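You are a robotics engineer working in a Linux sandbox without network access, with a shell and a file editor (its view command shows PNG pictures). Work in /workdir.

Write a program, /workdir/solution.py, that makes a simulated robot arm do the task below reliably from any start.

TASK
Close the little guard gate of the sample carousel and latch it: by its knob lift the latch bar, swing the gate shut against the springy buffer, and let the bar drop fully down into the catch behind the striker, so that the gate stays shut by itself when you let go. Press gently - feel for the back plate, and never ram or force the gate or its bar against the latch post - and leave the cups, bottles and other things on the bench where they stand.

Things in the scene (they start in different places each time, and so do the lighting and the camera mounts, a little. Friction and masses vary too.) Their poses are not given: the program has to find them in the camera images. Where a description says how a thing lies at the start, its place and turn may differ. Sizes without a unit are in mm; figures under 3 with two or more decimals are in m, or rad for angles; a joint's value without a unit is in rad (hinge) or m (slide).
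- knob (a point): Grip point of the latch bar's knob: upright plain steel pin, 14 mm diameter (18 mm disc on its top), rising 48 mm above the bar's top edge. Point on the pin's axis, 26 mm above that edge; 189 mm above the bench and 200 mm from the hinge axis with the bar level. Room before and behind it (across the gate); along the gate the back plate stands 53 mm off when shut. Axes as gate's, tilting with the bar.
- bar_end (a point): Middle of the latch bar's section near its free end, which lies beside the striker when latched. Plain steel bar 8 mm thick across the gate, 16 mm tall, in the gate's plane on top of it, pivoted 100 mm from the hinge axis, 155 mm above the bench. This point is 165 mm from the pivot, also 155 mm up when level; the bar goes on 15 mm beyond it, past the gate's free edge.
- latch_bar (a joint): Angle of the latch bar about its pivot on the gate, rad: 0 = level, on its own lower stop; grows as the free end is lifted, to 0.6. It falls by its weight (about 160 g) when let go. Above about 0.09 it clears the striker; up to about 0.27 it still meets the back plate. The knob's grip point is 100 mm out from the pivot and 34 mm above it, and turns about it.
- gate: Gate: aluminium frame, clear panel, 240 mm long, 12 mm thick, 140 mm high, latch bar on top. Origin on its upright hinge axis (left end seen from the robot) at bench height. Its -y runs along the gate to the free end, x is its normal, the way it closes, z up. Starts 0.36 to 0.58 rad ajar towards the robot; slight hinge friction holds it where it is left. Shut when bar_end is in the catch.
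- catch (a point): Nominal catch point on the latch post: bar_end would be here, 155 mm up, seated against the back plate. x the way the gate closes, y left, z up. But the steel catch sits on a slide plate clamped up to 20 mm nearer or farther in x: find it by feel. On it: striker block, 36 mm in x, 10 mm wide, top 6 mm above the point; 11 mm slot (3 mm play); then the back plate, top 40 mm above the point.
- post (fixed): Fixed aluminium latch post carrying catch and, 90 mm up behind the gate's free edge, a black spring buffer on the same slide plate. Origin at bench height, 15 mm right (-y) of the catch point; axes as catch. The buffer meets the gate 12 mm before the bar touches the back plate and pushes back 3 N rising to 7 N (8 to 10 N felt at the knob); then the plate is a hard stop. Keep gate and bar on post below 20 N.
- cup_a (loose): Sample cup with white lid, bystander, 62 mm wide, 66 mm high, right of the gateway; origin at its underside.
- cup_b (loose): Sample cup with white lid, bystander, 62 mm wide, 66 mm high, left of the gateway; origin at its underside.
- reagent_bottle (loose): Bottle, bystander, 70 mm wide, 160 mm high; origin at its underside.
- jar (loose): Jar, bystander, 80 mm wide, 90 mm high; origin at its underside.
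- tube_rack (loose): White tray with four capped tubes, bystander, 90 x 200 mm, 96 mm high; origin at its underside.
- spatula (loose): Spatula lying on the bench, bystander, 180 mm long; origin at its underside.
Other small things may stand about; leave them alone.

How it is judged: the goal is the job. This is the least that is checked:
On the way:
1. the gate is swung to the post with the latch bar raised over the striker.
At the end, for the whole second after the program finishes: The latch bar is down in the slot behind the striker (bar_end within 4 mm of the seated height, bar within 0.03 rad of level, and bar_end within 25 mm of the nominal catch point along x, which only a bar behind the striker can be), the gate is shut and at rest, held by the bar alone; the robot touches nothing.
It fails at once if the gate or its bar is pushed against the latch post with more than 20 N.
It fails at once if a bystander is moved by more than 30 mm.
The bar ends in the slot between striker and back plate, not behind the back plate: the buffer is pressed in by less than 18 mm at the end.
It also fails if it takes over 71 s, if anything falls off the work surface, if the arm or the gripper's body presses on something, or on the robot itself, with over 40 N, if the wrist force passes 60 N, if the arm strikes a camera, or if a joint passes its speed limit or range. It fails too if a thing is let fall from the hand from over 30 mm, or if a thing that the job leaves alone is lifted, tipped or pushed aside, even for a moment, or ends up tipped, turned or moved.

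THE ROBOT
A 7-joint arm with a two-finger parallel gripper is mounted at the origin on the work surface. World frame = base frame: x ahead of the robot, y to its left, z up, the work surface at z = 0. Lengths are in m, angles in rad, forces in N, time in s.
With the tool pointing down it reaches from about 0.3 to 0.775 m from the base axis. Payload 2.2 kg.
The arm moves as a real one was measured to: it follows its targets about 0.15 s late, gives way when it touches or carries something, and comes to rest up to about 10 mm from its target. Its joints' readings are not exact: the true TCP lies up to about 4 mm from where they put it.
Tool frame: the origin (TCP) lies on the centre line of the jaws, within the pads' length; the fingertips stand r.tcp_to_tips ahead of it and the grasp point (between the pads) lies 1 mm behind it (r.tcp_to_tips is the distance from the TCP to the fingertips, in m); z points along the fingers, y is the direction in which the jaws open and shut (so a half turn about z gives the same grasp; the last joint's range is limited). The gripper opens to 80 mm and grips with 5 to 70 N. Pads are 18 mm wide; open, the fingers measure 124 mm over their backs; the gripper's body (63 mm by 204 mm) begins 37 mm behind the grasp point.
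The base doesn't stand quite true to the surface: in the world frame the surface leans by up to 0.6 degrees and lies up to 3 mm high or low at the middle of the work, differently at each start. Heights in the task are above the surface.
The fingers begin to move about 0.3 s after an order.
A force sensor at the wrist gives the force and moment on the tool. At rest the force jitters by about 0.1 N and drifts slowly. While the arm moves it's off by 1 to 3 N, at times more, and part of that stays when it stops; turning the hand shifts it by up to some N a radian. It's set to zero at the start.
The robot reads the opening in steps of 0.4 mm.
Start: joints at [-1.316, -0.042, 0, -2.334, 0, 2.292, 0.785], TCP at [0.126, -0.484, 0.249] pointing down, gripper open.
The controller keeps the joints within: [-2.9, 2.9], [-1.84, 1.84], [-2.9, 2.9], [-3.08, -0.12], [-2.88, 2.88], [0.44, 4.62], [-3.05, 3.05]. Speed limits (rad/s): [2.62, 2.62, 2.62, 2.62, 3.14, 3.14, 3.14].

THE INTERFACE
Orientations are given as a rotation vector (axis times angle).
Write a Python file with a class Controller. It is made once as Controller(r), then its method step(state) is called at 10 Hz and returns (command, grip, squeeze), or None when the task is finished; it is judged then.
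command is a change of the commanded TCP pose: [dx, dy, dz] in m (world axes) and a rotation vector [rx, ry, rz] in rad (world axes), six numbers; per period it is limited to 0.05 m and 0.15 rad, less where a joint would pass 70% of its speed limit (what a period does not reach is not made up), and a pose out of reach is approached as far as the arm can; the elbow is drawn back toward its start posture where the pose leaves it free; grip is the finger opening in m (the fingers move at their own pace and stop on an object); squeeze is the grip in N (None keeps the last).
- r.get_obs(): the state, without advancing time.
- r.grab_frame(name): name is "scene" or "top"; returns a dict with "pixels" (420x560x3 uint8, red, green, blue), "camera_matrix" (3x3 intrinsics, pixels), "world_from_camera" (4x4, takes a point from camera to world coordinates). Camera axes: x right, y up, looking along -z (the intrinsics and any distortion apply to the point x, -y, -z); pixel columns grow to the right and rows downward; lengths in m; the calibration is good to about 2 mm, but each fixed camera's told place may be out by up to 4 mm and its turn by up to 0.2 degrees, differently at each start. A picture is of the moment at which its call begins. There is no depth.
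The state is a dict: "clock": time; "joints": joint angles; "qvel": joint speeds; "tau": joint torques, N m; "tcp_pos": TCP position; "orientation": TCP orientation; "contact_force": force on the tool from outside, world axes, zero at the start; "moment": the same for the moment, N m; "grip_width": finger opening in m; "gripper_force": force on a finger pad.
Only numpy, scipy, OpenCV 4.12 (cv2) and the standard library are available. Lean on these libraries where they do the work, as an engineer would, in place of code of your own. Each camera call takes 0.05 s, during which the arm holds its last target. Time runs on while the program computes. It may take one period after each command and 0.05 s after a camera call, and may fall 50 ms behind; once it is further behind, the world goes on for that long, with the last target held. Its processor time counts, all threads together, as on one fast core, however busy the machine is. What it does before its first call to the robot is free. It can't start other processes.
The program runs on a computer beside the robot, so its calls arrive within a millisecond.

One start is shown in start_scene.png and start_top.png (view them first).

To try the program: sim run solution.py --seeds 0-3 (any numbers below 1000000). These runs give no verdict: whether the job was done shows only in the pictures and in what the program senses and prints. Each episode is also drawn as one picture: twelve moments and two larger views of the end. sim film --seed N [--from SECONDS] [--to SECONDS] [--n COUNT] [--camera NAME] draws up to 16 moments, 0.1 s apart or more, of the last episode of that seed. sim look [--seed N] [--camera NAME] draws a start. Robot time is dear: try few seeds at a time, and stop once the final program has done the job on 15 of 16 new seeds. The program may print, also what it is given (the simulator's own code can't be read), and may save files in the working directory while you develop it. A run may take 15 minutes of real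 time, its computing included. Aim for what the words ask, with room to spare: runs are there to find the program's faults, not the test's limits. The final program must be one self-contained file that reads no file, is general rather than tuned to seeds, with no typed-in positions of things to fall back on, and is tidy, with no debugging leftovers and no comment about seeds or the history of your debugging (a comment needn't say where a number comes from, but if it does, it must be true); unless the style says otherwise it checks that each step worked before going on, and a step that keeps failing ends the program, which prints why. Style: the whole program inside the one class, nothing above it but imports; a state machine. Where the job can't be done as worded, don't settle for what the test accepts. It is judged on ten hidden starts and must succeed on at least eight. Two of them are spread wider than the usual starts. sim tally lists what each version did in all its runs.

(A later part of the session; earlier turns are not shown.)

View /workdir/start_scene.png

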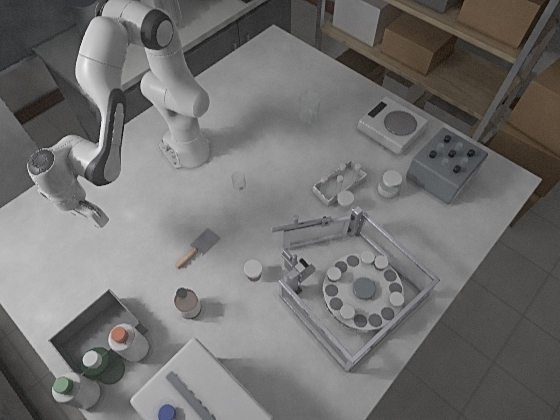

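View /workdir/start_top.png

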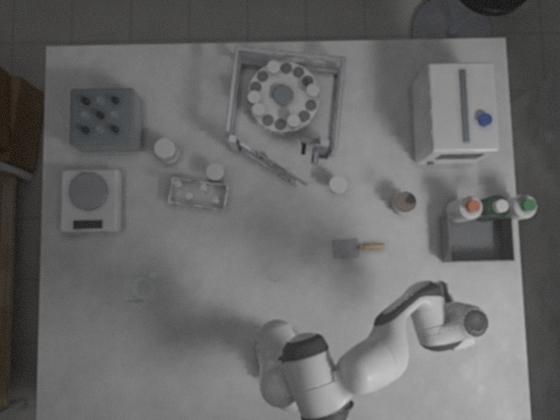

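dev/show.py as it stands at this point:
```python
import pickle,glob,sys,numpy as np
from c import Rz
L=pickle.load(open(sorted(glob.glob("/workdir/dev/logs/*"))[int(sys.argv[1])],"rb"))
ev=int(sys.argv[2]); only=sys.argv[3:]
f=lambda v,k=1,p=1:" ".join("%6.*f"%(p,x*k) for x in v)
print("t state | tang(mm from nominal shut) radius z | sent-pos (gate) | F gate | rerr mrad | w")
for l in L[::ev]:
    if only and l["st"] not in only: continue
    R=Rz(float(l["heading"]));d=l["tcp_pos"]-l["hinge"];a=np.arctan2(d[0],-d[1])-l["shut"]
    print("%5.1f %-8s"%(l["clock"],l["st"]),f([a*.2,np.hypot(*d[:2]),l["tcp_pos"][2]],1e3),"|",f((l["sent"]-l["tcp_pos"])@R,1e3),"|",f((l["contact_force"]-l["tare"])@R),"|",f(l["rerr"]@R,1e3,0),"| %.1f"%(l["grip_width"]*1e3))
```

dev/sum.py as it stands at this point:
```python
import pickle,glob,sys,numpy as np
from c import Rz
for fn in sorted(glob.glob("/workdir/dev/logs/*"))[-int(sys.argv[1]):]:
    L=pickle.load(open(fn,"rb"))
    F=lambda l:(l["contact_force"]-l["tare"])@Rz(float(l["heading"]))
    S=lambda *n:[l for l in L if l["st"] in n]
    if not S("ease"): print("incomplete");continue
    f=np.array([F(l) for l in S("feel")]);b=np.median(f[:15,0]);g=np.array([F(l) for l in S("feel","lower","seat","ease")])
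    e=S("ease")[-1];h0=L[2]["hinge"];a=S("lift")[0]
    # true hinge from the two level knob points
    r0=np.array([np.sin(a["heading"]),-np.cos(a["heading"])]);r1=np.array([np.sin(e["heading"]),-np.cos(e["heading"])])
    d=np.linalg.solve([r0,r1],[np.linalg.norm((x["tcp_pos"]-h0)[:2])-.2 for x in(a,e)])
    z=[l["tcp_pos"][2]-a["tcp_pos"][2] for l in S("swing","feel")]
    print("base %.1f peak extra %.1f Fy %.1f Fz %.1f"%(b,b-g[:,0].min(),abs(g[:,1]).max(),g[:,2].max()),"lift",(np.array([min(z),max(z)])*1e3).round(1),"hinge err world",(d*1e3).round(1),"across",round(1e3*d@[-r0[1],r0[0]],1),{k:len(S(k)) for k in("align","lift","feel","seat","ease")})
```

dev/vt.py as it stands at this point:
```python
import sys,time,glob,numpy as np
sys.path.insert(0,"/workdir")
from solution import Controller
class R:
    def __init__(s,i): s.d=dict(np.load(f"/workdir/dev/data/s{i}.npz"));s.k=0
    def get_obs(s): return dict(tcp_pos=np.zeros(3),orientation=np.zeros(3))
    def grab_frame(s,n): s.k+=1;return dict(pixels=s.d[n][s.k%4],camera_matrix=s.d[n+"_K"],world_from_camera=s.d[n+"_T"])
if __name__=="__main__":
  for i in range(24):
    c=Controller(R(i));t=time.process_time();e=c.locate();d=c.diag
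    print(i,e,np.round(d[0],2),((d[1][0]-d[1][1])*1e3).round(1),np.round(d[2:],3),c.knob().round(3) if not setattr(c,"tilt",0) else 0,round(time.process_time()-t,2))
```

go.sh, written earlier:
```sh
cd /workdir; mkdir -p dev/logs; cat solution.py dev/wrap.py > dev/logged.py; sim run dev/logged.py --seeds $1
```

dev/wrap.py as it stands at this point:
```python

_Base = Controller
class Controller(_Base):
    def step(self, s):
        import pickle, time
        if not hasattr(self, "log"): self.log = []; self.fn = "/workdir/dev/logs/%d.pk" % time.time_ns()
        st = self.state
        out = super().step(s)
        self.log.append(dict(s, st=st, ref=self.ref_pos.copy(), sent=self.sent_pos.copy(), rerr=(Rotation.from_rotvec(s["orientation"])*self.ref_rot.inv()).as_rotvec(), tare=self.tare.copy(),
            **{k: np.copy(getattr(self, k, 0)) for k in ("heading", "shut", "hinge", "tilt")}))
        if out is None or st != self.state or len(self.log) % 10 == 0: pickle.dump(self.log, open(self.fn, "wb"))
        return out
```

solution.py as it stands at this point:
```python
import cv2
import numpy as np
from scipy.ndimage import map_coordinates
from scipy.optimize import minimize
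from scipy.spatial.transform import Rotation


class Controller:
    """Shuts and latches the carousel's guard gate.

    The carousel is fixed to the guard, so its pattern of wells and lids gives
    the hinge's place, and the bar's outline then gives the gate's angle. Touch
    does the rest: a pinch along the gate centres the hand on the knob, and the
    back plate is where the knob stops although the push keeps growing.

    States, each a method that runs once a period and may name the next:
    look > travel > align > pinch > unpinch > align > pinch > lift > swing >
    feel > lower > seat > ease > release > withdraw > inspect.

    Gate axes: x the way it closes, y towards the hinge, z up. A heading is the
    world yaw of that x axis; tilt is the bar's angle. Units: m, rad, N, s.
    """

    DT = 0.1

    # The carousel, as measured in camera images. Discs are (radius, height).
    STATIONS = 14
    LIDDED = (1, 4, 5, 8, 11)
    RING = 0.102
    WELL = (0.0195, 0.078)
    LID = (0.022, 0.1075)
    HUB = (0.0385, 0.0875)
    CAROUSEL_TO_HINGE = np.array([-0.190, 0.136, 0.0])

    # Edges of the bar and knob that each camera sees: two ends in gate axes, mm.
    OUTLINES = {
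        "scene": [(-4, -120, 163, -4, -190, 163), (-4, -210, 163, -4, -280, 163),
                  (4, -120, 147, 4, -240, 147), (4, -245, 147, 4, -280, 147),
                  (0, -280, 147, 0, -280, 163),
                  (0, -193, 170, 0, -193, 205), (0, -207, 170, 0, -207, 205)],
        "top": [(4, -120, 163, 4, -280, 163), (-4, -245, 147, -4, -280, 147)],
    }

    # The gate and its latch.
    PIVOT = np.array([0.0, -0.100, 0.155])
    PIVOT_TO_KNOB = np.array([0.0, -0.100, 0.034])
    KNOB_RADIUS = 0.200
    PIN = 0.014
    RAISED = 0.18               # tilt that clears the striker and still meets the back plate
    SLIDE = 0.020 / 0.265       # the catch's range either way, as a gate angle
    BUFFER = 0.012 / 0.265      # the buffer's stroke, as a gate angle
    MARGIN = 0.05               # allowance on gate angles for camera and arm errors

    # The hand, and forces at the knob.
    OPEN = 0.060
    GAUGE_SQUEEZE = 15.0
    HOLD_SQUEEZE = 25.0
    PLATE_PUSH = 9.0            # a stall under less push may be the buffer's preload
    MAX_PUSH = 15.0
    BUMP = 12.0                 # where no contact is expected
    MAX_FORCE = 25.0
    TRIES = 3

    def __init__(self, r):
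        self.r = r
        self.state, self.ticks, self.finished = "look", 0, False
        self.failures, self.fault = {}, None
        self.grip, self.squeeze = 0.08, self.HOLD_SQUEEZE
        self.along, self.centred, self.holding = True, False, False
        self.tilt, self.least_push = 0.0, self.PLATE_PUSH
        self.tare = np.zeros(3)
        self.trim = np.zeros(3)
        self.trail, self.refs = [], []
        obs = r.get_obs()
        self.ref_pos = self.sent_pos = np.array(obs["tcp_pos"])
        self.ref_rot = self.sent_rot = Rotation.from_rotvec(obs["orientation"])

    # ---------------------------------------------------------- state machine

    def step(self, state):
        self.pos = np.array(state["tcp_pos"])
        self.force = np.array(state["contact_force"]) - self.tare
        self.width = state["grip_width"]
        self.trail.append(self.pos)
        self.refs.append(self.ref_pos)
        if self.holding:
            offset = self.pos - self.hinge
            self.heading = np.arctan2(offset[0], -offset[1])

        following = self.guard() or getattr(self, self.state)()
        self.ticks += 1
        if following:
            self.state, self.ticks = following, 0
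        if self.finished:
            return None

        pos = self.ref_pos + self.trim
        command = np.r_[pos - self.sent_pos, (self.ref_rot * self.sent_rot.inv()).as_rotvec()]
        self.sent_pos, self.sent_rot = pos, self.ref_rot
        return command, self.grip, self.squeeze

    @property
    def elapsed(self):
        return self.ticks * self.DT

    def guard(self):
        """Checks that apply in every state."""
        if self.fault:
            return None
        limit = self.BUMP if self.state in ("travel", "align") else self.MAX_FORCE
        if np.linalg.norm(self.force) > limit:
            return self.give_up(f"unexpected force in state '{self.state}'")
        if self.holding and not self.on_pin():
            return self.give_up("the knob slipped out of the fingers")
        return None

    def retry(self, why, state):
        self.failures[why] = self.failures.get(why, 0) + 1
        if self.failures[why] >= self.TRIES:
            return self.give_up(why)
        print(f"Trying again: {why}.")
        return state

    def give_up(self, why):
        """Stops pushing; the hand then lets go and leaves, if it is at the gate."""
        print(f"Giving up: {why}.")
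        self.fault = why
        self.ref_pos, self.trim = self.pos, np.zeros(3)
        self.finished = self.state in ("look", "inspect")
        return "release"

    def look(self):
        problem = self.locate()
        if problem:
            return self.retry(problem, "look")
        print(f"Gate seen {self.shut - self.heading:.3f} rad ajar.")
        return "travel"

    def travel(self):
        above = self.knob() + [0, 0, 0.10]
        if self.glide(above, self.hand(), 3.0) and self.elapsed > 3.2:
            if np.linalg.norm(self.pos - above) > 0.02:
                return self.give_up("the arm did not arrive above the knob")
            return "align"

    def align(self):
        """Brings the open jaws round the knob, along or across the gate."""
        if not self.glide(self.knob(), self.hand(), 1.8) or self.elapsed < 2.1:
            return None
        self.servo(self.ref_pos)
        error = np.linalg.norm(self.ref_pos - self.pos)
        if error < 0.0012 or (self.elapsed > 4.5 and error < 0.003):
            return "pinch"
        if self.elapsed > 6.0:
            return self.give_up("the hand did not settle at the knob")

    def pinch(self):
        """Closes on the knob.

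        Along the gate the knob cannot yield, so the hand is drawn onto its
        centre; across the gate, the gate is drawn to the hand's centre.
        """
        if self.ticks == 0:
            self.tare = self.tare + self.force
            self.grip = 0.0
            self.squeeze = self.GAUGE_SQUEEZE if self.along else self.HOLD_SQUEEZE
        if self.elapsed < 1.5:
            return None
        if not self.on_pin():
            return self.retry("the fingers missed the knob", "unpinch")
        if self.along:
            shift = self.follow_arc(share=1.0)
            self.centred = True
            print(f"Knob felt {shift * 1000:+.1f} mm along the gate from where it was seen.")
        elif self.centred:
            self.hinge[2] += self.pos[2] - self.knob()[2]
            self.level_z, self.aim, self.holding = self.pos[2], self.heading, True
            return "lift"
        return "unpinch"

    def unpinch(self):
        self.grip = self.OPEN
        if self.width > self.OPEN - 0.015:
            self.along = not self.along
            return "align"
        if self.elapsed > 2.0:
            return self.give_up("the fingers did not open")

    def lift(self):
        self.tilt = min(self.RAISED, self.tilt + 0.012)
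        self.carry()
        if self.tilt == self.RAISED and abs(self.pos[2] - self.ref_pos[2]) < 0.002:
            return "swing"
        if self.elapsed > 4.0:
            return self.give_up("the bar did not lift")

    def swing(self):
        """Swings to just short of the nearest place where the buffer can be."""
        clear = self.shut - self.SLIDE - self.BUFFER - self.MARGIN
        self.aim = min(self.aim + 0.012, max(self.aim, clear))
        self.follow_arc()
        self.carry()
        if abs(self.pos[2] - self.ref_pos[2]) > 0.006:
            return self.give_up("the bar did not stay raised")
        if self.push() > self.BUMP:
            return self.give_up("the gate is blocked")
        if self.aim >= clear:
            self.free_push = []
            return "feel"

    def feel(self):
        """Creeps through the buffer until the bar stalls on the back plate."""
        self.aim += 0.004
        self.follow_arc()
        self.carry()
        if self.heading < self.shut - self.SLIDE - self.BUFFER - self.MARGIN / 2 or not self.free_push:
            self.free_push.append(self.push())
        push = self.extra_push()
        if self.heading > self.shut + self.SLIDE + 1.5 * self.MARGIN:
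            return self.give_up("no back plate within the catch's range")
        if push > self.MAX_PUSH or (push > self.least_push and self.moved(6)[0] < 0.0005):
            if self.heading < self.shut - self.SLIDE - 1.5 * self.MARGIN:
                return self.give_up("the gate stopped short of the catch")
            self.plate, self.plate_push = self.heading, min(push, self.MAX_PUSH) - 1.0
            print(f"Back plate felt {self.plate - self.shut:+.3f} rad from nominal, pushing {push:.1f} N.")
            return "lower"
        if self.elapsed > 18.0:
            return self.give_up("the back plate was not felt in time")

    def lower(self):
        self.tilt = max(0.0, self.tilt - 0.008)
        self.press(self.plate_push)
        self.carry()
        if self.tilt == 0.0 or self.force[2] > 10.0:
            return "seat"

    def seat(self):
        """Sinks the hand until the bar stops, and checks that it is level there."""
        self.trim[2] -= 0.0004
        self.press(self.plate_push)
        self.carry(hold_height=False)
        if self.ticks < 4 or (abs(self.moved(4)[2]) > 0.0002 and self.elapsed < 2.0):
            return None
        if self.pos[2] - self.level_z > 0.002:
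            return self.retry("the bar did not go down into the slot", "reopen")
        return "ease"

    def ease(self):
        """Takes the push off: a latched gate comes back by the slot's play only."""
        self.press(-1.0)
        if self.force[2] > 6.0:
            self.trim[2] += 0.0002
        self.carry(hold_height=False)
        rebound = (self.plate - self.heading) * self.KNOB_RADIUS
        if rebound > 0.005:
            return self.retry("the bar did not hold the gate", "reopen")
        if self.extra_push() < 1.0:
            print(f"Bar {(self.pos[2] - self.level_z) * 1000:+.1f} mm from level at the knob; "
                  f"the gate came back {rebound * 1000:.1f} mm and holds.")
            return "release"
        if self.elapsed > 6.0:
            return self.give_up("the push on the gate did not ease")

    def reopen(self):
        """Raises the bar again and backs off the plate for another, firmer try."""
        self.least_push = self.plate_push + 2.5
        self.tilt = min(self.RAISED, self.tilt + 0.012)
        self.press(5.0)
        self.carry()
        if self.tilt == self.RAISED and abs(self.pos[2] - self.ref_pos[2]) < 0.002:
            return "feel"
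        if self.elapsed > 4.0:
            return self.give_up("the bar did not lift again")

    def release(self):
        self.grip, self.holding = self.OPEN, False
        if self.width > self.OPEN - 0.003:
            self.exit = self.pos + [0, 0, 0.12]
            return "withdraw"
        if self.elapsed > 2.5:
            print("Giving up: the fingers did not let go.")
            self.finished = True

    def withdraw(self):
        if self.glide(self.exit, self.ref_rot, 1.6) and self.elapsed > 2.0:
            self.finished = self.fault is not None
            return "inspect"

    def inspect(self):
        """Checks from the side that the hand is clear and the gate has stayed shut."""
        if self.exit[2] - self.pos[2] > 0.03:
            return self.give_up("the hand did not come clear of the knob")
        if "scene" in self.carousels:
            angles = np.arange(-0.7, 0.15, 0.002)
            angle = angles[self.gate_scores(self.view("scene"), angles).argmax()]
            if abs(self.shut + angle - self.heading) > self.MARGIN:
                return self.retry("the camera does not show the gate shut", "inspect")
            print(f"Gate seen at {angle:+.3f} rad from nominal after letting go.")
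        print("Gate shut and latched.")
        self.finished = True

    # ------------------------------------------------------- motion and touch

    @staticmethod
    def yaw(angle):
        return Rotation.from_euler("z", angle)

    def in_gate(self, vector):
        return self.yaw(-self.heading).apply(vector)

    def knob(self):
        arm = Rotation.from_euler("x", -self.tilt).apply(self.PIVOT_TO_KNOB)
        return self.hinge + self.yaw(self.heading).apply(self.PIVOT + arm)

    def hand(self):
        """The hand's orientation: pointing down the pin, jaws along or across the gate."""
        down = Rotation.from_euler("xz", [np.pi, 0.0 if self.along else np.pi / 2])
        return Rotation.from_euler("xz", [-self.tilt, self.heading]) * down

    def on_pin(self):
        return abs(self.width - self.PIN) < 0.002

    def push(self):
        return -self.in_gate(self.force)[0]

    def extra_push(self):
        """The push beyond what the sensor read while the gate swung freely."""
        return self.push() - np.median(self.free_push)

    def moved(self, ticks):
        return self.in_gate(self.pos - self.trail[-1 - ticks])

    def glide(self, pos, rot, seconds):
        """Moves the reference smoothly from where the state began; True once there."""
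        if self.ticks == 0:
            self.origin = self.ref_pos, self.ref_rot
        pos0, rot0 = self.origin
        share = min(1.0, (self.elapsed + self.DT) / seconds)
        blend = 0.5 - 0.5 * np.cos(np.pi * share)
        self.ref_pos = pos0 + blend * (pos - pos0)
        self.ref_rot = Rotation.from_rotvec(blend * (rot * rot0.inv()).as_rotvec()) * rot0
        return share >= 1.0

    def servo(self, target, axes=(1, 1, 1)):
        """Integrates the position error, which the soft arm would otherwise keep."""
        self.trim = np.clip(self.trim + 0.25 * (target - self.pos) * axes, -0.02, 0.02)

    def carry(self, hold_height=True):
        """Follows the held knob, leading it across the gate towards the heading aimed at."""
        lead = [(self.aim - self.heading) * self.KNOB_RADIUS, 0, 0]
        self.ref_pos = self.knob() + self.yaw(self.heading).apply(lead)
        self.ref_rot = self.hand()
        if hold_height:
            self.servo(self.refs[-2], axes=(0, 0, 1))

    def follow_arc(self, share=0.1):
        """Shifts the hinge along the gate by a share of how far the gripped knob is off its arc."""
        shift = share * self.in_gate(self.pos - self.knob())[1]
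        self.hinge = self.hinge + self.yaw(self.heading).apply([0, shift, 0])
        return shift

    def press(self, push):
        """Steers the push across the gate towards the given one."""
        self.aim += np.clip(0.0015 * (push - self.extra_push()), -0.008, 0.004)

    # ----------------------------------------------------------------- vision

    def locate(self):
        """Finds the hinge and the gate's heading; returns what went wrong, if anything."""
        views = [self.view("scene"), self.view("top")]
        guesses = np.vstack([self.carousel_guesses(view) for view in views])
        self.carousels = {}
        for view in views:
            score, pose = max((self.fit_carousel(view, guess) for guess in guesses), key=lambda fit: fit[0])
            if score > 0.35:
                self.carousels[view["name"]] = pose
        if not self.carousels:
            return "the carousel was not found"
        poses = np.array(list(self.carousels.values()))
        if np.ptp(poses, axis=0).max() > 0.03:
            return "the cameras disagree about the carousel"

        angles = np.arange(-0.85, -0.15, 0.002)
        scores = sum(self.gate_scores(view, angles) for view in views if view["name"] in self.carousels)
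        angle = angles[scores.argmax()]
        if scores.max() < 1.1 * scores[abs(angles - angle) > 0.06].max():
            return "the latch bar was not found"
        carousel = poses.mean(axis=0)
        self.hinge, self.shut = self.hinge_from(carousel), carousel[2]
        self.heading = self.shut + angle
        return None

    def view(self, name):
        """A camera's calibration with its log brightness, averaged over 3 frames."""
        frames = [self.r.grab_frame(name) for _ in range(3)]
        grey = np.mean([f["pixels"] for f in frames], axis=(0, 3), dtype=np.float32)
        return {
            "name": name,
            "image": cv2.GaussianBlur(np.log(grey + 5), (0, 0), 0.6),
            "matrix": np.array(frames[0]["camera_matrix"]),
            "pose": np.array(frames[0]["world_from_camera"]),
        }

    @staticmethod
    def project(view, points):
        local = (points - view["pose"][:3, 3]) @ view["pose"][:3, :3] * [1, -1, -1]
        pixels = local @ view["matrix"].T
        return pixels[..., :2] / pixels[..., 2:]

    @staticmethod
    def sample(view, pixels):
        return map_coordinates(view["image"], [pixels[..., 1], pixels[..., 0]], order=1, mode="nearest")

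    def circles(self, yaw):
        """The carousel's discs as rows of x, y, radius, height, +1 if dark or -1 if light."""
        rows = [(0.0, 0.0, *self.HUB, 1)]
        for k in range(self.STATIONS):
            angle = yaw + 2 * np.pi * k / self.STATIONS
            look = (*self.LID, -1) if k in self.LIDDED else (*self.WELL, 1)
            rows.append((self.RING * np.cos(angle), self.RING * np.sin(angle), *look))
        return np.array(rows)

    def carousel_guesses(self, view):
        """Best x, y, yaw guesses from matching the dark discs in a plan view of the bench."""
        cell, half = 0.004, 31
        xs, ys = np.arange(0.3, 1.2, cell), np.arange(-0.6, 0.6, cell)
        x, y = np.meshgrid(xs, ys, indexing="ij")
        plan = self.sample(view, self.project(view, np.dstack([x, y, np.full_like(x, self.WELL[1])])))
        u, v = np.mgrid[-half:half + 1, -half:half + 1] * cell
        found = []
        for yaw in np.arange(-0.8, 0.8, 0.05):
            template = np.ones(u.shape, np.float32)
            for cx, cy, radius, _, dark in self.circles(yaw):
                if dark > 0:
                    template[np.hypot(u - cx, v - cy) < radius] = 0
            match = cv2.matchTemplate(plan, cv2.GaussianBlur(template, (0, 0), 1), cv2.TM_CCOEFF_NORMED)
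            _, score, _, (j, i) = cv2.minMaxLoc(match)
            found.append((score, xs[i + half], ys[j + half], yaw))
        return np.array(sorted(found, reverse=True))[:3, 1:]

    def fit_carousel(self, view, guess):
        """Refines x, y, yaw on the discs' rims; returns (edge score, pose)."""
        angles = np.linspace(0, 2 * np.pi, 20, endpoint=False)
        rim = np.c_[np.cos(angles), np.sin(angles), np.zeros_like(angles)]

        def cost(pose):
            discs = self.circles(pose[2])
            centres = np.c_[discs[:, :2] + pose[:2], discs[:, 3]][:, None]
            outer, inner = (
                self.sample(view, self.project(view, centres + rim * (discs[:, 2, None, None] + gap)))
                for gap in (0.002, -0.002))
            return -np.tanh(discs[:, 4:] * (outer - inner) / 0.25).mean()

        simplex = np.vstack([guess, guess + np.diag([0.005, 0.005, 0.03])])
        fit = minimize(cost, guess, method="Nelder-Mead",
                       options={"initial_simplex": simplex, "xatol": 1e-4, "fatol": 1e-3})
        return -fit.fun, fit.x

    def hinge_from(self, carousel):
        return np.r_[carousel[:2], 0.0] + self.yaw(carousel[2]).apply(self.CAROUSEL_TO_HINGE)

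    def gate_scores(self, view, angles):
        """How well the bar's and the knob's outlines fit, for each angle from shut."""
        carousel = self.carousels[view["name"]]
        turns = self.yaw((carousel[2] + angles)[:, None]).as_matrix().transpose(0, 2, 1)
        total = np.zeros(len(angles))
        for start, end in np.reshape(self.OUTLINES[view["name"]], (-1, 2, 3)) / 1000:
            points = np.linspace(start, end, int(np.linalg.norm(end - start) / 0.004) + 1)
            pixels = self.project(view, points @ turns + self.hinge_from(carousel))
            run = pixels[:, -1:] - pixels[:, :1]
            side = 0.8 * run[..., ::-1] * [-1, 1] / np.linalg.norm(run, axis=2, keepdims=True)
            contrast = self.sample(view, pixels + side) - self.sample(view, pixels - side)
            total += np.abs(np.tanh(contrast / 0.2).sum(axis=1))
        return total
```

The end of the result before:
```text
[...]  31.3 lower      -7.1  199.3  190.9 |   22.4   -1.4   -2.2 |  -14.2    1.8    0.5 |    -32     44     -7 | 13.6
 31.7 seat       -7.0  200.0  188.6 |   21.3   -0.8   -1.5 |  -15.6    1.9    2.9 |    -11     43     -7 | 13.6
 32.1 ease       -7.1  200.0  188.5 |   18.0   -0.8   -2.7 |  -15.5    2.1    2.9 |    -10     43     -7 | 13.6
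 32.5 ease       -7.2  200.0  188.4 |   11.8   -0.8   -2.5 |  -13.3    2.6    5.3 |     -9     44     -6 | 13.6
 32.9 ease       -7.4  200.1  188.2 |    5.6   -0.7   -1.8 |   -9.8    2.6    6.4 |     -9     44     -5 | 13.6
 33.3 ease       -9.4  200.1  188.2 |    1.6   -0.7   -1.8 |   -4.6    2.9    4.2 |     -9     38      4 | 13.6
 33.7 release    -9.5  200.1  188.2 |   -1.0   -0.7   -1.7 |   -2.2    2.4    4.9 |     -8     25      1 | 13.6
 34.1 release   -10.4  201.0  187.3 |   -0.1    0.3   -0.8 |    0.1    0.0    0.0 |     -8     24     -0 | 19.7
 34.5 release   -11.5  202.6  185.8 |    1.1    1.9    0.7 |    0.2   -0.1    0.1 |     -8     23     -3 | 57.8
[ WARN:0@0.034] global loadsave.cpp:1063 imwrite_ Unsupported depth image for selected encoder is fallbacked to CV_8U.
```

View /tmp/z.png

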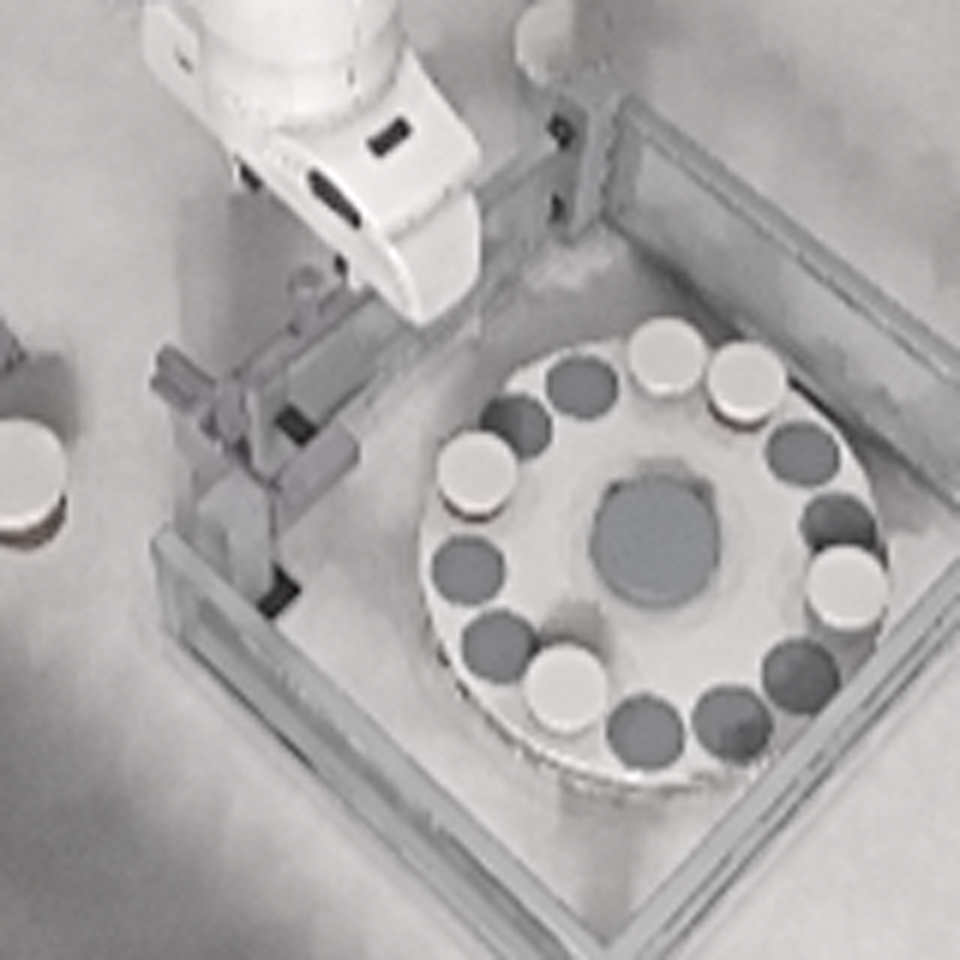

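```bash
cd /workdir; python3 - <<'E'
s=open('solution.py').read()
def rep(a,b):
    global s
    assert s.count(a)==1,a
    s=s.replace(a,b)
rep('''    def lower(self):
        self.tilt = max(0.0, self.tilt - 0.008)
        self.press(self.plate_push)
        self.carry()
        if self.tilt == 0.0 or self.force[2] > 10.0:
            return "seat"
''','''    def lower(self):
        """Slides the bar down the back plate, watching for it to land on the striker."""
        if self.ticks == 0:
            self.raised_trim, self.raised_force = self.trim[2], self.force[2]
        self.tilt = max(0.0, self.tilt - 0.008)
        self.press(self.plate_push)
        self.carry()
        stalled = self.moved(3)[2] > -0.0008 and self.force[2] - self.raised_force > 4.0
        if stalled and 0.004 < self.pos[2] - self.level_z < 0.012:
            return self.retry("the bar did not go down into the slot", "reopen")
        if self.tilt == 0.0:
            return "seat"
''')
rep('''        self.least_push = self.plate_push + 2.5
''','''        if self.ticks == 0:
            self.least_push = max(self.least_push, self.plate_push + 2.5)
            self.tilt = max(0.0, (self.pos[2] - self.level_z) / -self.PIVOT_TO_KNOB[1])
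            self.trim[2] = self.raised_trim
''')
open('solution.py','w').write(s)
E
python3 - <<'E'
f=open('/workdir/dev/fault.py').read()
open('/workdir/dev/fault.py','w').write(open('/workdir/solution.py').read()+f[f.index('\n_Base = Controller'):].replace("+= 0.07","-= 0.07"))
E
sim run dev/fault.py --seeds 7; (cd dev; python3 show.py -1 3 pinch lower seat reopen); bash dev/go.sh 8-11; cd dev; python3 sum.py 4
```

```text
seed 7: ran (50.83 s, 0.23 s of it while the program computed)
  peaks (forces smoothed over 0.04 s; joint_speed as a share of its limit): {'wrist_N': 16.37, 'joint_speed': 0.43}
  printed:
    Gate seen 0.618 rad ajar.
    Trying again: the fingers missed the knob.
    Knob felt -1.1 mm along the gate from where it was seen.
    Trying again: the bar did not go down into the slot.
    Back plate felt +0.011 rad from nominal, pushing 12.2 N.
    Bar +0.3 mm from level at the knob; the gate came back 2.7 mm and holds.
    Gate seen at -0.008 rad from nominal after letting go.
    Gate shut and latched.
seed 7 drawn, picture: /workdir/pics/film_33_7.png
1 run
t state | tang(mm from nominal shut) radius z | sent-pos (gate) | F gate | rerr mrad | w
  7.1 pinch    -123.4  200.0  188.7 |    3.0    7.6   -2.0 |    0.0    0.0    0.0 |    -10     14      8 | 80.1
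  7.4 pinch    -123.0  199.7  188.6 |    2.7    7.3   -1.9 |    0.0    0.0    0.0 |    -11     13      8 | 80.1
  7.7 pinch    -122.9  199.7  188.6 |    2.5    7.3   -1.8 |   -0.2    0.2   -0.3 |    -12     11      8 | 54.4
  8.0 pinch    -122.7  199.8  188.5 |    2.4    7.4   -1.8 |    0.1    0.0    0.4 |    -13     10      8 | 24.2
  8.3 pinch    -122.5  199.8  188.5 |    2.2    7.5   -1.7 |   -0.1    0.0   -0.1 |    -14      9      8 | 0.4
  8.6 pinch    -122.4  199.9  188.4 |    2.1    7.5   -1.7 |   -0.1    0.2    0.1 |    -14      8      9 | 0.4
 14.3 pinch    -123.1  199.4  188.1 |   -2.3    1.2    1.9 |    0.0   -0.0    0.0 |    -17      2    -11 | 60.1
 14.6 pinch    -123.1  199.4  188.0 |   -2.3    1.2    1.9 |    0.2    0.2    0.0 |    -17      2    -11 | 60.1
 14.9 pinch    -122.1  200.1  188.0 |   -3.4    1.9    2.0 |    0.6   -0.5    0.3 |    -17      1    -12 | 34.4
 15.2 pinch    -122.1  200.2  187.9 |   -3.3    2.0    2.0 |    0.1   -1.9    1.7 |    -18      1    -12 | 13.6
 15.5 pinch    -122.1  200.2  187.9 |   -3.3    2.0    2.1 |   -0.2   -1.8    1.7 |    -18      1    -12 | 13.6
 15.8 pinch    -122.1  200.2  187.9 |   -3.3    2.0    2.1 |   -0.1   -2.1    2.0 |    -18      1    -12 | 13.6
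 20.0 pinch    -123.5  199.1  188.8 |   -5.0    1.0    4.1 |   -0.0   -0.3    0.4 |    -19     -3     16 | 60.1
 20.3 pinch    -123.7  198.9  189.0 |   -4.8    0.8    3.9 |    0.2   -0.2    0.4 |    -18     -3     16 | 53.7
 20.6 pinch    -124.0  198.7  189.0 |   -4.5    0.6    3.9 |    0.5   -0.3    0.4 |    -18     -3     16 | 24.2
 20.9 pinch    -124.7  201.1  189.5 |   -3.8    3.0    3.4 |    0.7   -1.0   -0.6 |    -19     -1     14 | 13.6
 21.2 pinch    -124.7  201.1  189.5 |   -3.8    3.0    3.4 |    1.0   -0.7   -0.7 |    -19     -1     14 | 13.6
 25.4 pinch    -123.9  200.6  189.5 |    0.5    0.7    2.6 |    0.1   -0.1   -0.0 |    -15      6    -13 | 60.1
 25.7 pinch    -123.7  200.7  189.5 |    0.2    0.8    2.6 |    0.1   -0.3    0.1 |    -15      6    -13 | 44.2
 26.0 pinch    -123.4  200.9  189.4 |   -0.1    1.0    2.6 |    3.8   -0.4   -1.1 |    -15      5    -13 | 14.4
 26.3 pinch    -123.3  200.9  189.5 |   -0.1    1.0    2.6 |   -0.2    0.5   -0.5 |    -15      5    -13 | 13.6
 26.6 pinch    -123.3  200.9  189.4 |   -0.1    1.1    2.6 |   -0.3    0.6   -0.3 |    -15      5    -13 | 13.6
 37.4 lower      -4.2  192.5  206.5 |   11.4   -0.6   -2.0 |   -6.9   -1.3    0.9 |      2      3    -25 | 13.6
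 37.7 lower      -4.1  193.4  205.1 |   11.6   -0.9   -3.1 |   -4.5    1.5   -0.5 |    -23      7    -16 | 13.6
 38.0 lower      -4.3  194.7  202.4 |   12.5   -0.7   -2.8 |   -6.0    2.1   -0.8 |    -37     16    -13 | 13.6
 38.3 lower      -3.2  195.6  200.2 |   10.8   -0.8   -3.0 |   -7.2    2.2   -0.6 |    -41     22    -16 | 13.6
 38.6 lower      -2.1  196.1  198.9 |    8.4   -1.3   -4.5 |   -7.8    2.1    3.0 |    -43     24    -15 | 13.6
 38.9 reopen     -0.8  196.2  198.5 |    5.3    0.2   -0.7 |   -8.7    2.5    7.8 |     15     24    -17 | 13.6
 39.2 reopen     -0.4  197.3  195.1 |    6.5    3.0    8.3 |   -5.6   -2.0   -0.1 |     50     16     -7 | 13.6
 39.5 reopen     -0.3  196.0  198.5 |    6.1    3.5   13.0 |   -6.8   -3.3   -0.8 |     57     14      1 | 13.6
 39.8 reopen     -0.3  193.6  204.4 |    6.3    1.3   10.1 |   -5.8   -2.8   -2.0 |     30     15     -1 | 13.6
 42.2 lower       2.2  192.4  207.8 |   19.8   -0.7    1.0 |  -14.6   -0.2   -1.0 |      2     25    -16 | 13.6
 42.5 lower       2.0  193.1  206.4 |   19.2   -1.1   -1.1 |  -12.5    0.7   -1.2 |    -23     28    -12 | 13.6
 42.8 lower       2.0  194.1  204.4 |   20.8   -1.3   -3.0 |  -12.0    1.3   -0.4 |    -38     35    -10 | 13.6
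 43.1 lower       2.1  195.3  201.6 |   19.6   -1.1   -3.7 |  -14.5    1.0    0.7 |    -42     44     -9 | 13.6
 43.4 lower       2.1  196.7  198.2 |   18.4   -0.7   -3.3 |  -14.2    0.7    0.1 |    -44     47     -8 | 14.0
 43.7 lower       2.0  197.9  195.0 |   17.6   -0.5   -2.4 |  -13.6    1.5    0.5 |    -45     47     -6 | 14.0
 44.0 lower       2.0  198.8  192.3 |   16.9   -0.5   -1.7 |  -13.8    1.1   -0.0 |    -45     47     -4 | 14.0
 44.3 lower       2.1  199.4  190.1 |   15.6   -0.6   -0.9 |  -15.5    1.1    4.0 |    -41     48     -3 | 14.0
 44.6 seat        2.0  199.4  190.0 |   13.5   -0.6   -2.0 |  -14.8    0.9    6.1 |    -25     51     -5 | 14.0
seed 8: ran (35.35 s, 0.2 s of it while the program computed)
  peaks (forces smoothed over 0.04 s; joint_speed as a share of its limit): {'wrist_N': 17.18, 'joint_speed': 0.43}
  printed:
    Gate seen 0.446 rad ajar.
    Knob felt -0.3 mm along the gate from where it was seen.
    Back plate felt +0.006 rad from nominal, pushing 12.1 N.
    Bar -0.1 mm from level at the knob; the gate came back 2.6 mm and holds.
    Gate seen at +0.016 rad from nominal after letting go.
    Gate shut and latched.
seed 9: ran (31.64 s, 0.19 s of it while the program computed)
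  peaks (forces smoothed over 0.04 s; joint_speed as a share of its limit): {'wrist_N': 14.34, 'joint_speed': 0.43}
  printed:
    Gate seen 0.368 rad ajar.
    Knob felt -3.8 mm along the gate from where it was seen.
    Back plate felt +0.003 rad from nominal, pushing 11.1 N.
    Bar -0.2 mm from level at the knob; the gate came back 2.9 mm and holds.
    Gate seen at +0.010 rad from nominal after letting go.
    Gate shut and latched.
seed 10: ran (37.03 s, 0.17 s of it while the program computed)
  peaks (forces smoothed over 0.04 s; joint_speed as a share of its limit): {'wrist_N': 14.25, 'joint_speed': 0.43}
  printed:
    Gate seen 0.448 rad ajar.
    Knob felt -3.0 mm along the gate from where it was seen.
    Back plate felt +0.082 rad from nominal, pushing 11.5 N.
    Bar -0.5 mm from level at the knob; the gate came back 2.4 mm and holds.
    Gate seen at +0.046 rad from nominal after letting go.
    Gate shut and latched.
seed 11: ran (37.38 s, 0.12 s of it while the program computed)
  peaks (forces smoothed over 0.04 s; joint_speed as a share of its limit): {'wrist_N': 17.86, 'joint_speed': 0.43}
  printed:
    Gate seen 0.572 rad ajar.
    Knob felt +5.3 mm along the gate from where it was seen.
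    Back plate felt +0.027 rad from nominal, pushing 13.3 N.
    Bar +0.7 mm from level at the knob; the gate came back 2.8 mm and holds.
    Gate seen at -0.014 rad from nominal after letting go.
    Gate shut and latched.
seed 8 drawn, picture: /workdir/pics/film_37_8.png
seed 9 drawn, picture: /workdir/pics/film_37_9.png
seed 10 drawn, picture: /workdir/pics/film_37_10.png
seed 11 drawn, picture: /workdir/pics/film_37_11.png
4 run
base -1.4 peak extra 12.7 Fy 2.6 Fz 7.5 lift [17.2 19.5] hinge err world [ 0.5 -4.5] across 2.9 {'align': 72, 'lift': 15, 'feel': 90, 'seat': 6, 'ease': 15}
base -1.4 peak extra 12.9 Fy 4.7 Fz 6.3 lift [16.8 20.4] hinge err world [ 0.6 -3.7] across 1.5 {'align': 53, 'lift': 17, 'feel': 61, 'seat': 6, 'ease': 14}
base -2.1 peak extra 13.9 Fy 2.3 Fz 8.5 lift [17.1 19.7] hinge err world [-1.1  1. ] across -1.5 {'align': 78, 'lift': 15, 'feel': 70, 'seat': 6, 'ease': 13}
base -2.0 peak extra 15.1 Fy 2.5 Fz 9.2 lift [16.9 18.3] hinge err world [7.8 0.5] across 5.4 {'align': 78, 'lift': 16, 'feel': 78, 'seat': 5, 'ease': 15}
```

```bash
cd /workdir/dev; cat > vs.py <<'E'
from vt import *
rng=np.random.default_rng(0)
def run(i,f):
    r=R(i)
    for n in("scene","top"): r.d[n]=f(n,r.d[n].astype(float)).clip(0,255).astype(np.uint8)
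    c=Controller(r);e=c.locate();return (None if e else c.knob()),c
ref=[run(i,lambda n,a:a) for i in range(24)]
T=dict(dim=lambda n,a:a*.35+rng.normal(0,3,a.shape),bright=lambda n,a:a*1.6,notop=lambda n,a:a*(n=="scene")+rng.normal(5,2,a.shape),noscene=lambda n,a:a*(n=="top")+rng.normal(5,2,a.shape))
for k,f in T.items():
    o=[run(i,f)[0] for i in range(24)]
    print(k,"fails",sum(x is None for x in o),"max mm",max(np.linalg.norm(x-y[0]) for x,y in zip(o,ref) if x is not None)*1e3)
m=[]
for _,c in ref:
    for n in("scene","top"):
        v=c.view(n);p=c.carousels[n];m.append(c.fit_carousel(v,p)[0]-max(c.fit_carousel(v,p+[0,0,s*np.pi/7])[0] for s in(-1,1)))
print("margin to neighbouring station",min(m))
E
python3 vs.py; cat ../solution.py
```

```text
dim fails 0 max mm 3.5488544686057026
bright fails 0 max mm 0.06895066996808819
notop fails 0 max mm 4.8520920401067045
noscene fails 1 max mm 4.496894919739081
margin to neighbouring station 0.3331769607087184
import cv2
import numpy as np
from scipy.ndimage import map_coordinates
from scipy.optimize import minimize
from scipy.spatial.transform import Rotation


class Controller:
    """Shuts and latches the carousel's guard gate.

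    The carousel is fixed to the guard, so its pattern of wells and lids gives
    the hinge's place, and the bar's outline then gives the gate's angle. Touch
    does the rest: a pinch along the gate centres the hand on the knob, and the
    back plate is where the knob stops although the push keeps growing.

    States, each a method that runs once a period and may name the next:
    look > travel > align > pinch > unpinch > align > pinch > lift > swing >
    feel > lower > seat > ease > release > withdraw > inspect.

    Gate axes: x the way it closes, y towards the hinge, z up. A heading is the
    world yaw of that x axis; tilt is the bar's angle. Units: m, rad, N, s.
    """

    DT = 0.1

    # The carousel, as measured in camera images. Discs are (radius, height).
    STATIONS = 14
    LIDDED = (1, 4, 5, 8, 11)
    RING = 0.102
    WELL = (0.0195, 0.078)
    LID = (0.022, 0.1075)
    HUB = (0.0385, 0.0875)
    CAROUSEL_TO_HINGE = np.array([-0.190, 0.136, 0.0])

    # Edges of the bar and knob that each camera sees: two ends in gate axes, mm.
    OUTLINES = {
        "scene": [(-4, -120, 163, -4, -190, 163), (-4, -210, 163, -4, -280, 163),
                  (4, -120, 147, 4, -240, 147), (4, -245, 147, 4, -280, 147),
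                  (0, -280, 147, 0, -280, 163),
                  (0, -193, 170, 0, -193, 205), (0, -207, 170, 0, -207, 205)],
        "top": [(4, -120, 163, 4, -280, 163), (-4, -245, 147, -4, -280, 147)],
    }

    # The gate and its latch.
    PIVOT = np.array([0.0, -0.100, 0.155])
    PIVOT_TO_KNOB = np.array([0.0, -0.100, 0.034])
    KNOB_RADIUS = 0.200
    PIN = 0.014
    RAISED = 0.18               # tilt that clears the striker and still meets the back plate
    SLIDE = 0.020 / 0.265       # the catch's range either way, as a gate angle
    BUFFER = 0.012 / 0.265      # the buffer's stroke, as a gate angle
    MARGIN = 0.05               # allowance on gate angles for camera and arm errors

    # The hand, and forces at the knob.
    OPEN = 0.060
    GAUGE_SQUEEZE = 15.0
    HOLD_SQUEEZE = 25.0
    PLATE_PUSH = 9.0            # a stall under less push may be the buffer's preload
    MAX_PUSH = 15.0
    BUMP = 12.0                 # where no contact is expected
    MAX_FORCE = 25.0
    TRIES = 3

    def __init__(self, r):
        self.r = r
        self.state, self.ticks, self.finished = "look", 0, False
        self.failures, self.fault = {}, None
        self.grip, self.squeeze = 0.08, self.HOLD_SQUEEZE
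        self.along, self.centred, self.holding = True, False, False
        self.tilt, self.least_push = 0.0, self.PLATE_PUSH
        self.tare = np.zeros(3)
        self.trim = np.zeros(3)
        self.trail, self.refs = [], []
        obs = r.get_obs()
        self.ref_pos = self.sent_pos = np.array(obs["tcp_pos"])
        self.ref_rot = self.sent_rot = Rotation.from_rotvec(obs["orientation"])

    # ---------------------------------------------------------- state machine

    def step(self, state):
        self.pos = np.array(state["tcp_pos"])
        self.force = np.array(state["contact_force"]) - self.tare
        self.width = state["grip_width"]
        self.trail.append(self.pos)
        self.refs.append(self.ref_pos)
        if self.holding:
            offset = self.pos - self.hinge
            self.heading = np.arctan2(offset[0], -offset[1])

        following = self.guard() or getattr(self, self.state)()
        self.ticks += 1
        if following:
            self.state, self.ticks = following, 0
        if self.finished:
            return None

        pos = self.ref_pos + self.trim
        command = np.r_[pos - self.sent_pos, (self.ref_rot * self.sent_rot.inv()).as_rotvec()]
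        self.sent_pos, self.sent_rot = pos, self.ref_rot
        return command, self.grip, self.squeeze

    @property
    def elapsed(self):
        return self.ticks * self.DT

    def guard(self):
        """Checks that apply in every state."""
        if self.fault:
            return None
        limit = self.BUMP if self.state in ("travel", "align") else self.MAX_FORCE
        if np.linalg.norm(self.force) > limit:
            return self.give_up(f"unexpected force in state '{self.state}'")
        if self.holding and not self.on_pin():
            return self.give_up("the knob slipped out of the fingers")
        return None

    def retry(self, why, state):
        self.failures[why] = self.failures.get(why, 0) + 1
        if self.failures[why] >= self.TRIES:
            return self.give_up(why)
        print(f"Trying again: {why}.")
        return state

    def give_up(self, why):
        """Stops pushing; the hand then lets go and leaves, if it is at the gate."""
        print(f"Giving up: {why}.")
        self.fault = why
        self.ref_pos, self.trim = self.pos, np.zeros(3)
        self.finished = self.state in ("look", "inspect")
        return "release"

    def look(self):
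        problem = self.locate()
        if problem:
            return self.retry(problem, "look")
        print(f"Gate seen {self.shut - self.heading:.3f} rad ajar.")
        return "travel"

    def travel(self):
        above = self.knob() + [0, 0, 0.10]
        if self.glide(above, self.hand(), 3.0) and self.elapsed > 3.2:
            if np.linalg.norm(self.pos - above) > 0.02:
                return self.give_up("the arm did not arrive above the knob")
            return "align"

    def align(self):
        """Brings the open jaws round the knob, along or across the gate."""
        if not self.glide(self.knob(), self.hand(), 1.8) or self.elapsed < 2.1:
            return None
        self.servo(self.ref_pos)
        error = np.linalg.norm(self.ref_pos - self.pos)
        if error < 0.0012 or (self.elapsed > 4.5 and error < 0.003):
            return "pinch"
        if self.elapsed > 6.0:
            return self.give_up("the hand did not settle at the knob")

    def pinch(self):
        """Closes on the knob.

        Along the gate the knob cannot yield, so the hand is drawn onto its
        centre; across the gate, the gate is drawn to the hand's centre.
        """
        if self.ticks == 0:
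            self.tare = self.tare + self.force
            self.grip = 0.0
            self.squeeze = self.GAUGE_SQUEEZE if self.along else self.HOLD_SQUEEZE
        if self.elapsed < 1.5:
            return None
        if not self.on_pin():
            return self.retry("the fingers missed the knob", "unpinch")
        if self.along:
            shift = self.follow_arc(share=1.0)
            self.centred = True
            print(f"Knob felt {shift * 1000:+.1f} mm along the gate from where it was seen.")
        elif self.centred:
            self.hinge[2] += self.pos[2] - self.knob()[2]
            self.level_z, self.aim, self.holding = self.pos[2], self.heading, True
            return "lift"
        return "unpinch"

    def unpinch(self):
        self.grip = self.OPEN
        if self.width > self.OPEN - 0.015:
            self.along = not self.along
            return "align"
        if self.elapsed > 2.0:
            return self.give_up("the fingers did not open")

    def lift(self):
        self.tilt = min(self.RAISED, self.tilt + 0.012)
        self.carry()
        if self.tilt == self.RAISED and abs(self.pos[2] - self.ref_pos[2]) < 0.002:
            return "swing"
        if self.elapsed > 4.0:
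            return self.give_up("the bar did not lift")

    def swing(self):
        """Swings to just short of the nearest place where the buffer can be."""
        clear = self.shut - self.SLIDE - self.BUFFER - self.MARGIN
        self.aim = min(self.aim + 0.012, max(self.aim, clear))
        self.follow_arc()
        self.carry()
        if abs(self.pos[2] - self.ref_pos[2]) > 0.006:
            return self.give_up("the bar did not stay raised")
        if self.push() > self.BUMP:
            return self.give_up("the gate is blocked")
        if self.aim >= clear:
            self.free_push = []
            return "feel"

    def feel(self):
        """Creeps through the buffer until the bar stalls on the back plate."""
        self.aim += 0.004
        self.follow_arc()
        self.carry()
        if self.heading < self.shut - self.SLIDE - self.BUFFER - self.MARGIN / 2 or not self.free_push:
            self.free_push.append(self.push())
        push = self.extra_push()
        if self.heading > self.shut + self.SLIDE + 1.5 * self.MARGIN:
            return self.give_up("no back plate within the catch's range")
        if push > self.MAX_PUSH or (push > self.least_push and self.moved(6)[0] < 0.0005):
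            if self.heading < self.shut - self.SLIDE - 1.5 * self.MARGIN:
                return self.give_up("the gate stopped short of the catch")
            self.plate, self.plate_push = self.heading, min(push, self.MAX_PUSH) - 1.0
            print(f"Back plate felt {self.plate - self.shut:+.3f} rad from nominal, pushing {push:.1f} N.")
            return "lower"
        if self.elapsed > 18.0:
            return self.give_up("the back plate was not felt in time")

    def lower(self):
        """Slides the bar down the back plate, watching for it to land on the striker."""
        if self.ticks == 0:
            self.raised_trim, self.raised_force = self.trim[2], self.force[2]
        self.tilt = max(0.0, self.tilt - 0.008)
        self.press(self.plate_push)
        self.carry()
        stalled = self.moved(3)[2] > -0.0008 and self.force[2] - self.raised_force > 4.0
        if stalled and 0.004 < self.pos[2] - self.level_z < 0.012:
            return self.retry("the bar did not go down into the slot", "reopen")
        if self.tilt == 0.0:
            return "seat"

    def seat(self):
        """Sinks the hand until the bar stops, and checks that it is level there."""
        self.trim[2] -= 0.0004
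        self.press(self.plate_push)
        self.carry(hold_height=False)
        if self.ticks < 4 or (abs(self.moved(4)[2]) > 0.0002 and self.elapsed < 2.0):
            return None
        if self.pos[2] - self.level_z > 0.002:
            return self.retry("the bar did not go down into the slot", "reopen")
        return "ease"

    def ease(self):
        """Takes the push off: a latched gate comes back by the slot's play only."""
        self.press(-1.0)
        if self.force[2] > 6.0:
            self.trim[2] += 0.0002
        self.carry(hold_height=False)
        rebound = (self.plate - self.heading) * self.KNOB_RADIUS
        if rebound > 0.005:
            return self.retry("the bar did not hold the gate", "reopen")
        if self.extra_push() < 1.0:
            print(f"Bar {(self.pos[2] - self.level_z) * 1000:+.1f} mm from level at the knob; "
                  f"the gate came back {rebound * 1000:.1f} mm and holds.")
            return "release"
        if self.elapsed > 6.0:
            return self.give_up("the push on the gate did not ease")

    def reopen(self):
        """Raises the bar again and backs off the plate for another, firmer try."""
        if self.ticks == 0:
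            self.least_push = max(self.least_push, self.plate_push + 2.5)
            self.tilt = max(0.0, (self.pos[2] - self.level_z) / -self.PIVOT_TO_KNOB[1])
            self.trim[2] = self.raised_trim
        self.tilt = min(self.RAISED, self.tilt + 0.012)
        self.press(5.0)
        self.carry()
        if self.tilt == self.RAISED and abs(self.pos[2] - self.ref_pos[2]) < 0.002:
            return "feel"
        if self.elapsed > 4.0:
            return self.give_up("the bar did not lift again")

    def release(self):
        self.grip, self.holding = self.OPEN, False
        if self.width > self.OPEN - 0.003:
            self.exit = self.pos + [0, 0, 0.12]
            return "withdraw"
        if self.elapsed > 2.5:
            print("Giving up: the fingers did not let go.")
            self.finished = True

    def withdraw(self):
        if self.glide(self.exit, self.ref_rot, 1.6) and self.elapsed > 2.0:
            self.finished = self.fault is not None
            return "inspect"

    def inspect(self):
        """Checks from the side that the hand is clear and the gate has stayed shut."""
        if self.exit[2] - self.pos[2] > 0.03:
            return self.give_up("the hand did not come clear of the knob")
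        if "scene" in self.carousels:
            angles = np.arange(-0.7, 0.15, 0.002)
            angle = angles[self.gate_scores(self.view("scene"), angles).argmax()]
            if abs(self.shut + angle - self.heading) > self.MARGIN:
                return self.retry("the camera does not show the gate shut", "inspect")
            print(f"Gate seen at {angle:+.3f} rad from nominal after letting go.")
        print("Gate shut and latched.")
        self.finished = True

    # ------------------------------------------------------- motion and touch

    @staticmethod
    def yaw(angle):
        return Rotation.from_euler("z", angle)

    def in_gate(self, vector):
        return self.yaw(-self.heading).apply(vector)

    def knob(self):
        arm = Rotation.from_euler("x", -self.tilt).apply(self.PIVOT_TO_KNOB)
        return self.hinge + self.yaw(self.heading).apply(self.PIVOT + arm)

    def hand(self):
        """The hand's orientation: pointing down the pin, jaws along or across the gate."""
        down = Rotation.from_euler("xz", [np.pi, 0.0 if self.along else np.pi / 2])
        return Rotation.from_euler("xz", [-self.tilt, self.heading]) * down

    def on_pin(self):
        return abs(self.width - self.PIN) < 0.002

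    def push(self):
        return -self.in_gate(self.force)[0]

    def extra_push(self):
        """The push beyond what the sensor read while the gate swung freely."""
        return self.push() - np.median(self.free_push)

    def moved(self, ticks):
        return self.in_gate(self.pos - self.trail[-1 - ticks])

    def glide(self, pos, rot, seconds):
        """Moves the reference smoothly from where the state began; True once there."""
        if self.ticks == 0:
            self.origin = self.ref_pos, self.ref_rot
        pos0, rot0 = self.origin
        share = min(1.0, (self.elapsed + self.DT) / seconds)
        blend = 0.5 - 0.5 * np.cos(np.pi * share)
        self.ref_pos = pos0 + blend * (pos - pos0)
        self.ref_rot = Rotation.from_rotvec(blend * (rot * rot0.inv()).as_rotvec()) * rot0
        return share >= 1.0

    def servo(self, target, axes=(1, 1, 1)):
        """Integrates the position error, which the soft arm would otherwise keep."""
        self.trim = np.clip(self.trim + 0.25 * (target - self.pos) * axes, -0.02, 0.02)

    def carry(self, hold_height=True):
        """Follows the held knob, leading it across the gate towards the heading aimed at."""
        lead = [(self.aim - self.heading) * self.KNOB_RADIUS, 0, 0]
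        self.ref_pos = self.knob() + self.yaw(self.heading).apply(lead)
        self.ref_rot = self.hand()
        if hold_height:
            self.servo(self.refs[-2], axes=(0, 0, 1))

    def follow_arc(self, share=0.1):
        """Shifts the hinge along the gate by a share of how far the gripped knob is off its arc."""
        shift = share * self.in_gate(self.pos - self.knob())[1]
        self.hinge = self.hinge + self.yaw(self.heading).apply([0, shift, 0])
        return shift

    def press(self, push):
        """Steers the push across the gate towards the given one."""
        self.aim += np.clip(0.0015 * (push - self.extra_push()), -0.008, 0.004)

    # ----------------------------------------------------------------- vision

    def locate(self):
        """Finds the hinge and the gate's heading; returns what went wrong, if anything."""
        views = [self.view("scene"), self.view("top")]
        guesses = np.vstack([self.carousel_guesses(view) for view in views])
        self.carousels = {}
        for view in views:
            score, pose = max((self.fit_carousel(view, guess) for guess in guesses), key=lambda fit: fit[0])
            if score > 0.35:
                self.carousels[view["name"]] = pose
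        if not self.carousels:
            return "the carousel was not found"
        poses = np.array(list(self.carousels.values()))
        if np.ptp(poses, axis=0).max() > 0.03:
            return "the cameras disagree about the carousel"

        angles = np.arange(-0.85, -0.15, 0.002)
        scores = sum(self.gate_scores(view, angles) for view in views if view["name"] in self.carousels)
        angle = angles[scores.argmax()]
        if scores.max() < 1.1 * scores[abs(angles - angle) > 0.06].max():
            return "the latch bar was not found"
        carousel = poses.mean(axis=0)
        self.hinge, self.shut = self.hinge_from(carousel), carousel[2]
        self.heading = self.shut + angle
        return None

    def view(self, name):
        """A camera's calibration with its log brightness, averaged over 3 frames."""
        frames = [self.r.grab_frame(name) for _ in range(3)]
        grey = np.mean([f["pixels"] for f in frames], axis=(0, 3), dtype=np.float32)
        return {
            "name": name,
            "image": cv2.GaussianBlur(np.log(grey + 5), (0, 0), 0.6),
            "matrix": np.array(frames[0]["camera_matrix"]),
            "pose": np.array(frames[0]["world_from_camera"]),
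        }

    @staticmethod
    def project(view, points):
        local = (points - view["pose"][:3, 3]) @ view["pose"][:3, :3] * [1, -1, -1]
        pixels = local @ view["matrix"].T
        return pixels[..., :2] / pixels[..., 2:]

    @staticmethod
    def sample(view, pixels):
        return map_coordinates(view["image"], [pixels[..., 1], pixels[..., 0]], order=1, mode="nearest")

    def circles(self, yaw):
        """The carousel's discs as rows of x, y, radius, height, +1 if dark or -1 if light."""
        rows = [(0.0, 0.0, *self.HUB, 1)]
        for k in range(self.STATIONS):
            angle = yaw + 2 * np.pi * k / self.STATIONS
            look = (*self.LID, -1) if k in self.LIDDED else (*self.WELL, 1)
            rows.append((self.RING * np.cos(angle), self.RING * np.sin(angle), *look))
        return np.array(rows)

    def carousel_guesses(self, view):
        """Best x, y, yaw guesses from matching the dark discs in a plan view of the bench."""
        cell, half = 0.004, 31
        xs, ys = np.arange(0.3, 1.2, cell), np.arange(-0.6, 0.6, cell)
        x, y = np.meshgrid(xs, ys, indexing="ij")
        plan = self.sample(view, self.project(view, np.dstack([x, y, np.full_like(x, self.WELL[1])])))
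        u, v = np.mgrid[-half:half + 1, -half:half + 1] * cell
        found = []
        for yaw in np.arange(-0.8, 0.8, 0.05):
            template = np.ones(u.shape, np.float32)
            for cx, cy, radius, _, dark in self.circles(yaw):
                if dark > 0:
                    template[np.hypot(u - cx, v - cy) < radius] = 0
            match = cv2.matchTemplate(plan, cv2.GaussianBlur(template, (0, 0), 1), cv2.TM_CCOEFF_NORMED)
            _, score, _, (j, i) = cv2.minMaxLoc(match)
            found.append((score, xs[i + half], ys[j + half], yaw))
        return np.array(sorted(found, reverse=True))[:3, 1:]

    def fit_carousel(self, view, guess):
        """Refines x, y, yaw on the discs' rims; returns (edge score, pose)."""
        angles = np.linspace(0, 2 * np.pi, 20, endpoint=False)
        rim = np.c_[np.cos(angles), np.sin(angles), np.zeros_like(angles)]

        def cost(pose):
            discs = self.circles(pose[2])
            centres = np.c_[discs[:, :2] + pose[:2], discs[:, 3]][:, None]
            outer, inner = (
                self.sample(view, self.project(view, centres + rim * (discs[:, 2, None, None] + gap)))
                for gap in (0.002, -0.002))
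            return -np.tanh(discs[:, 4:] * (outer - inner) / 0.25).mean()

        simplex = np.vstack([guess, guess + np.diag([0.005, 0.005, 0.03])])
        fit = minimize(cost, guess, method="Nelder-Mead",
                       options={"initial_simplex": simplex, "xatol": 1e-4, "fatol": 1e-3})
        return -fit.fun, fit.x

    def hinge_from(self, carousel):
        return np.r_[carousel[:2], 0.0] + self.yaw(carousel[2]).apply(self.CAROUSEL_TO_HINGE)

    def gate_scores(self, view, angles):
        """How well the bar's and the knob's outlines fit, for each angle from shut."""
        carousel = self.carousels[view["name"]]
        turns = self.yaw((carousel[2] + angles)[:, None]).as_matrix().transpose(0, 2, 1)
        total = np.zeros(len(angles))
        for start, end in np.reshape(self.OUTLINES[view["name"]], (-1, 2, 3)) / 1000:
            points = np.linspace(start, end, int(np.linalg.norm(end - start) / 0.004) + 1)
            pixels = self.project(view, points @ turns + self.hinge_from(carousel))
            run = pixels[:, -1:] - pixels[:, :1]
            side = 0.8 * run[..., ::-1] * [-1, 1] / np.linalg.norm(run, axis=2, keepdims=True)
            contrast = self.sample(view, pixels + side) - self.sample(view, pixels - side)
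            total += np.abs(np.tanh(contrast / 0.2).sum(axis=1))
        return total
```

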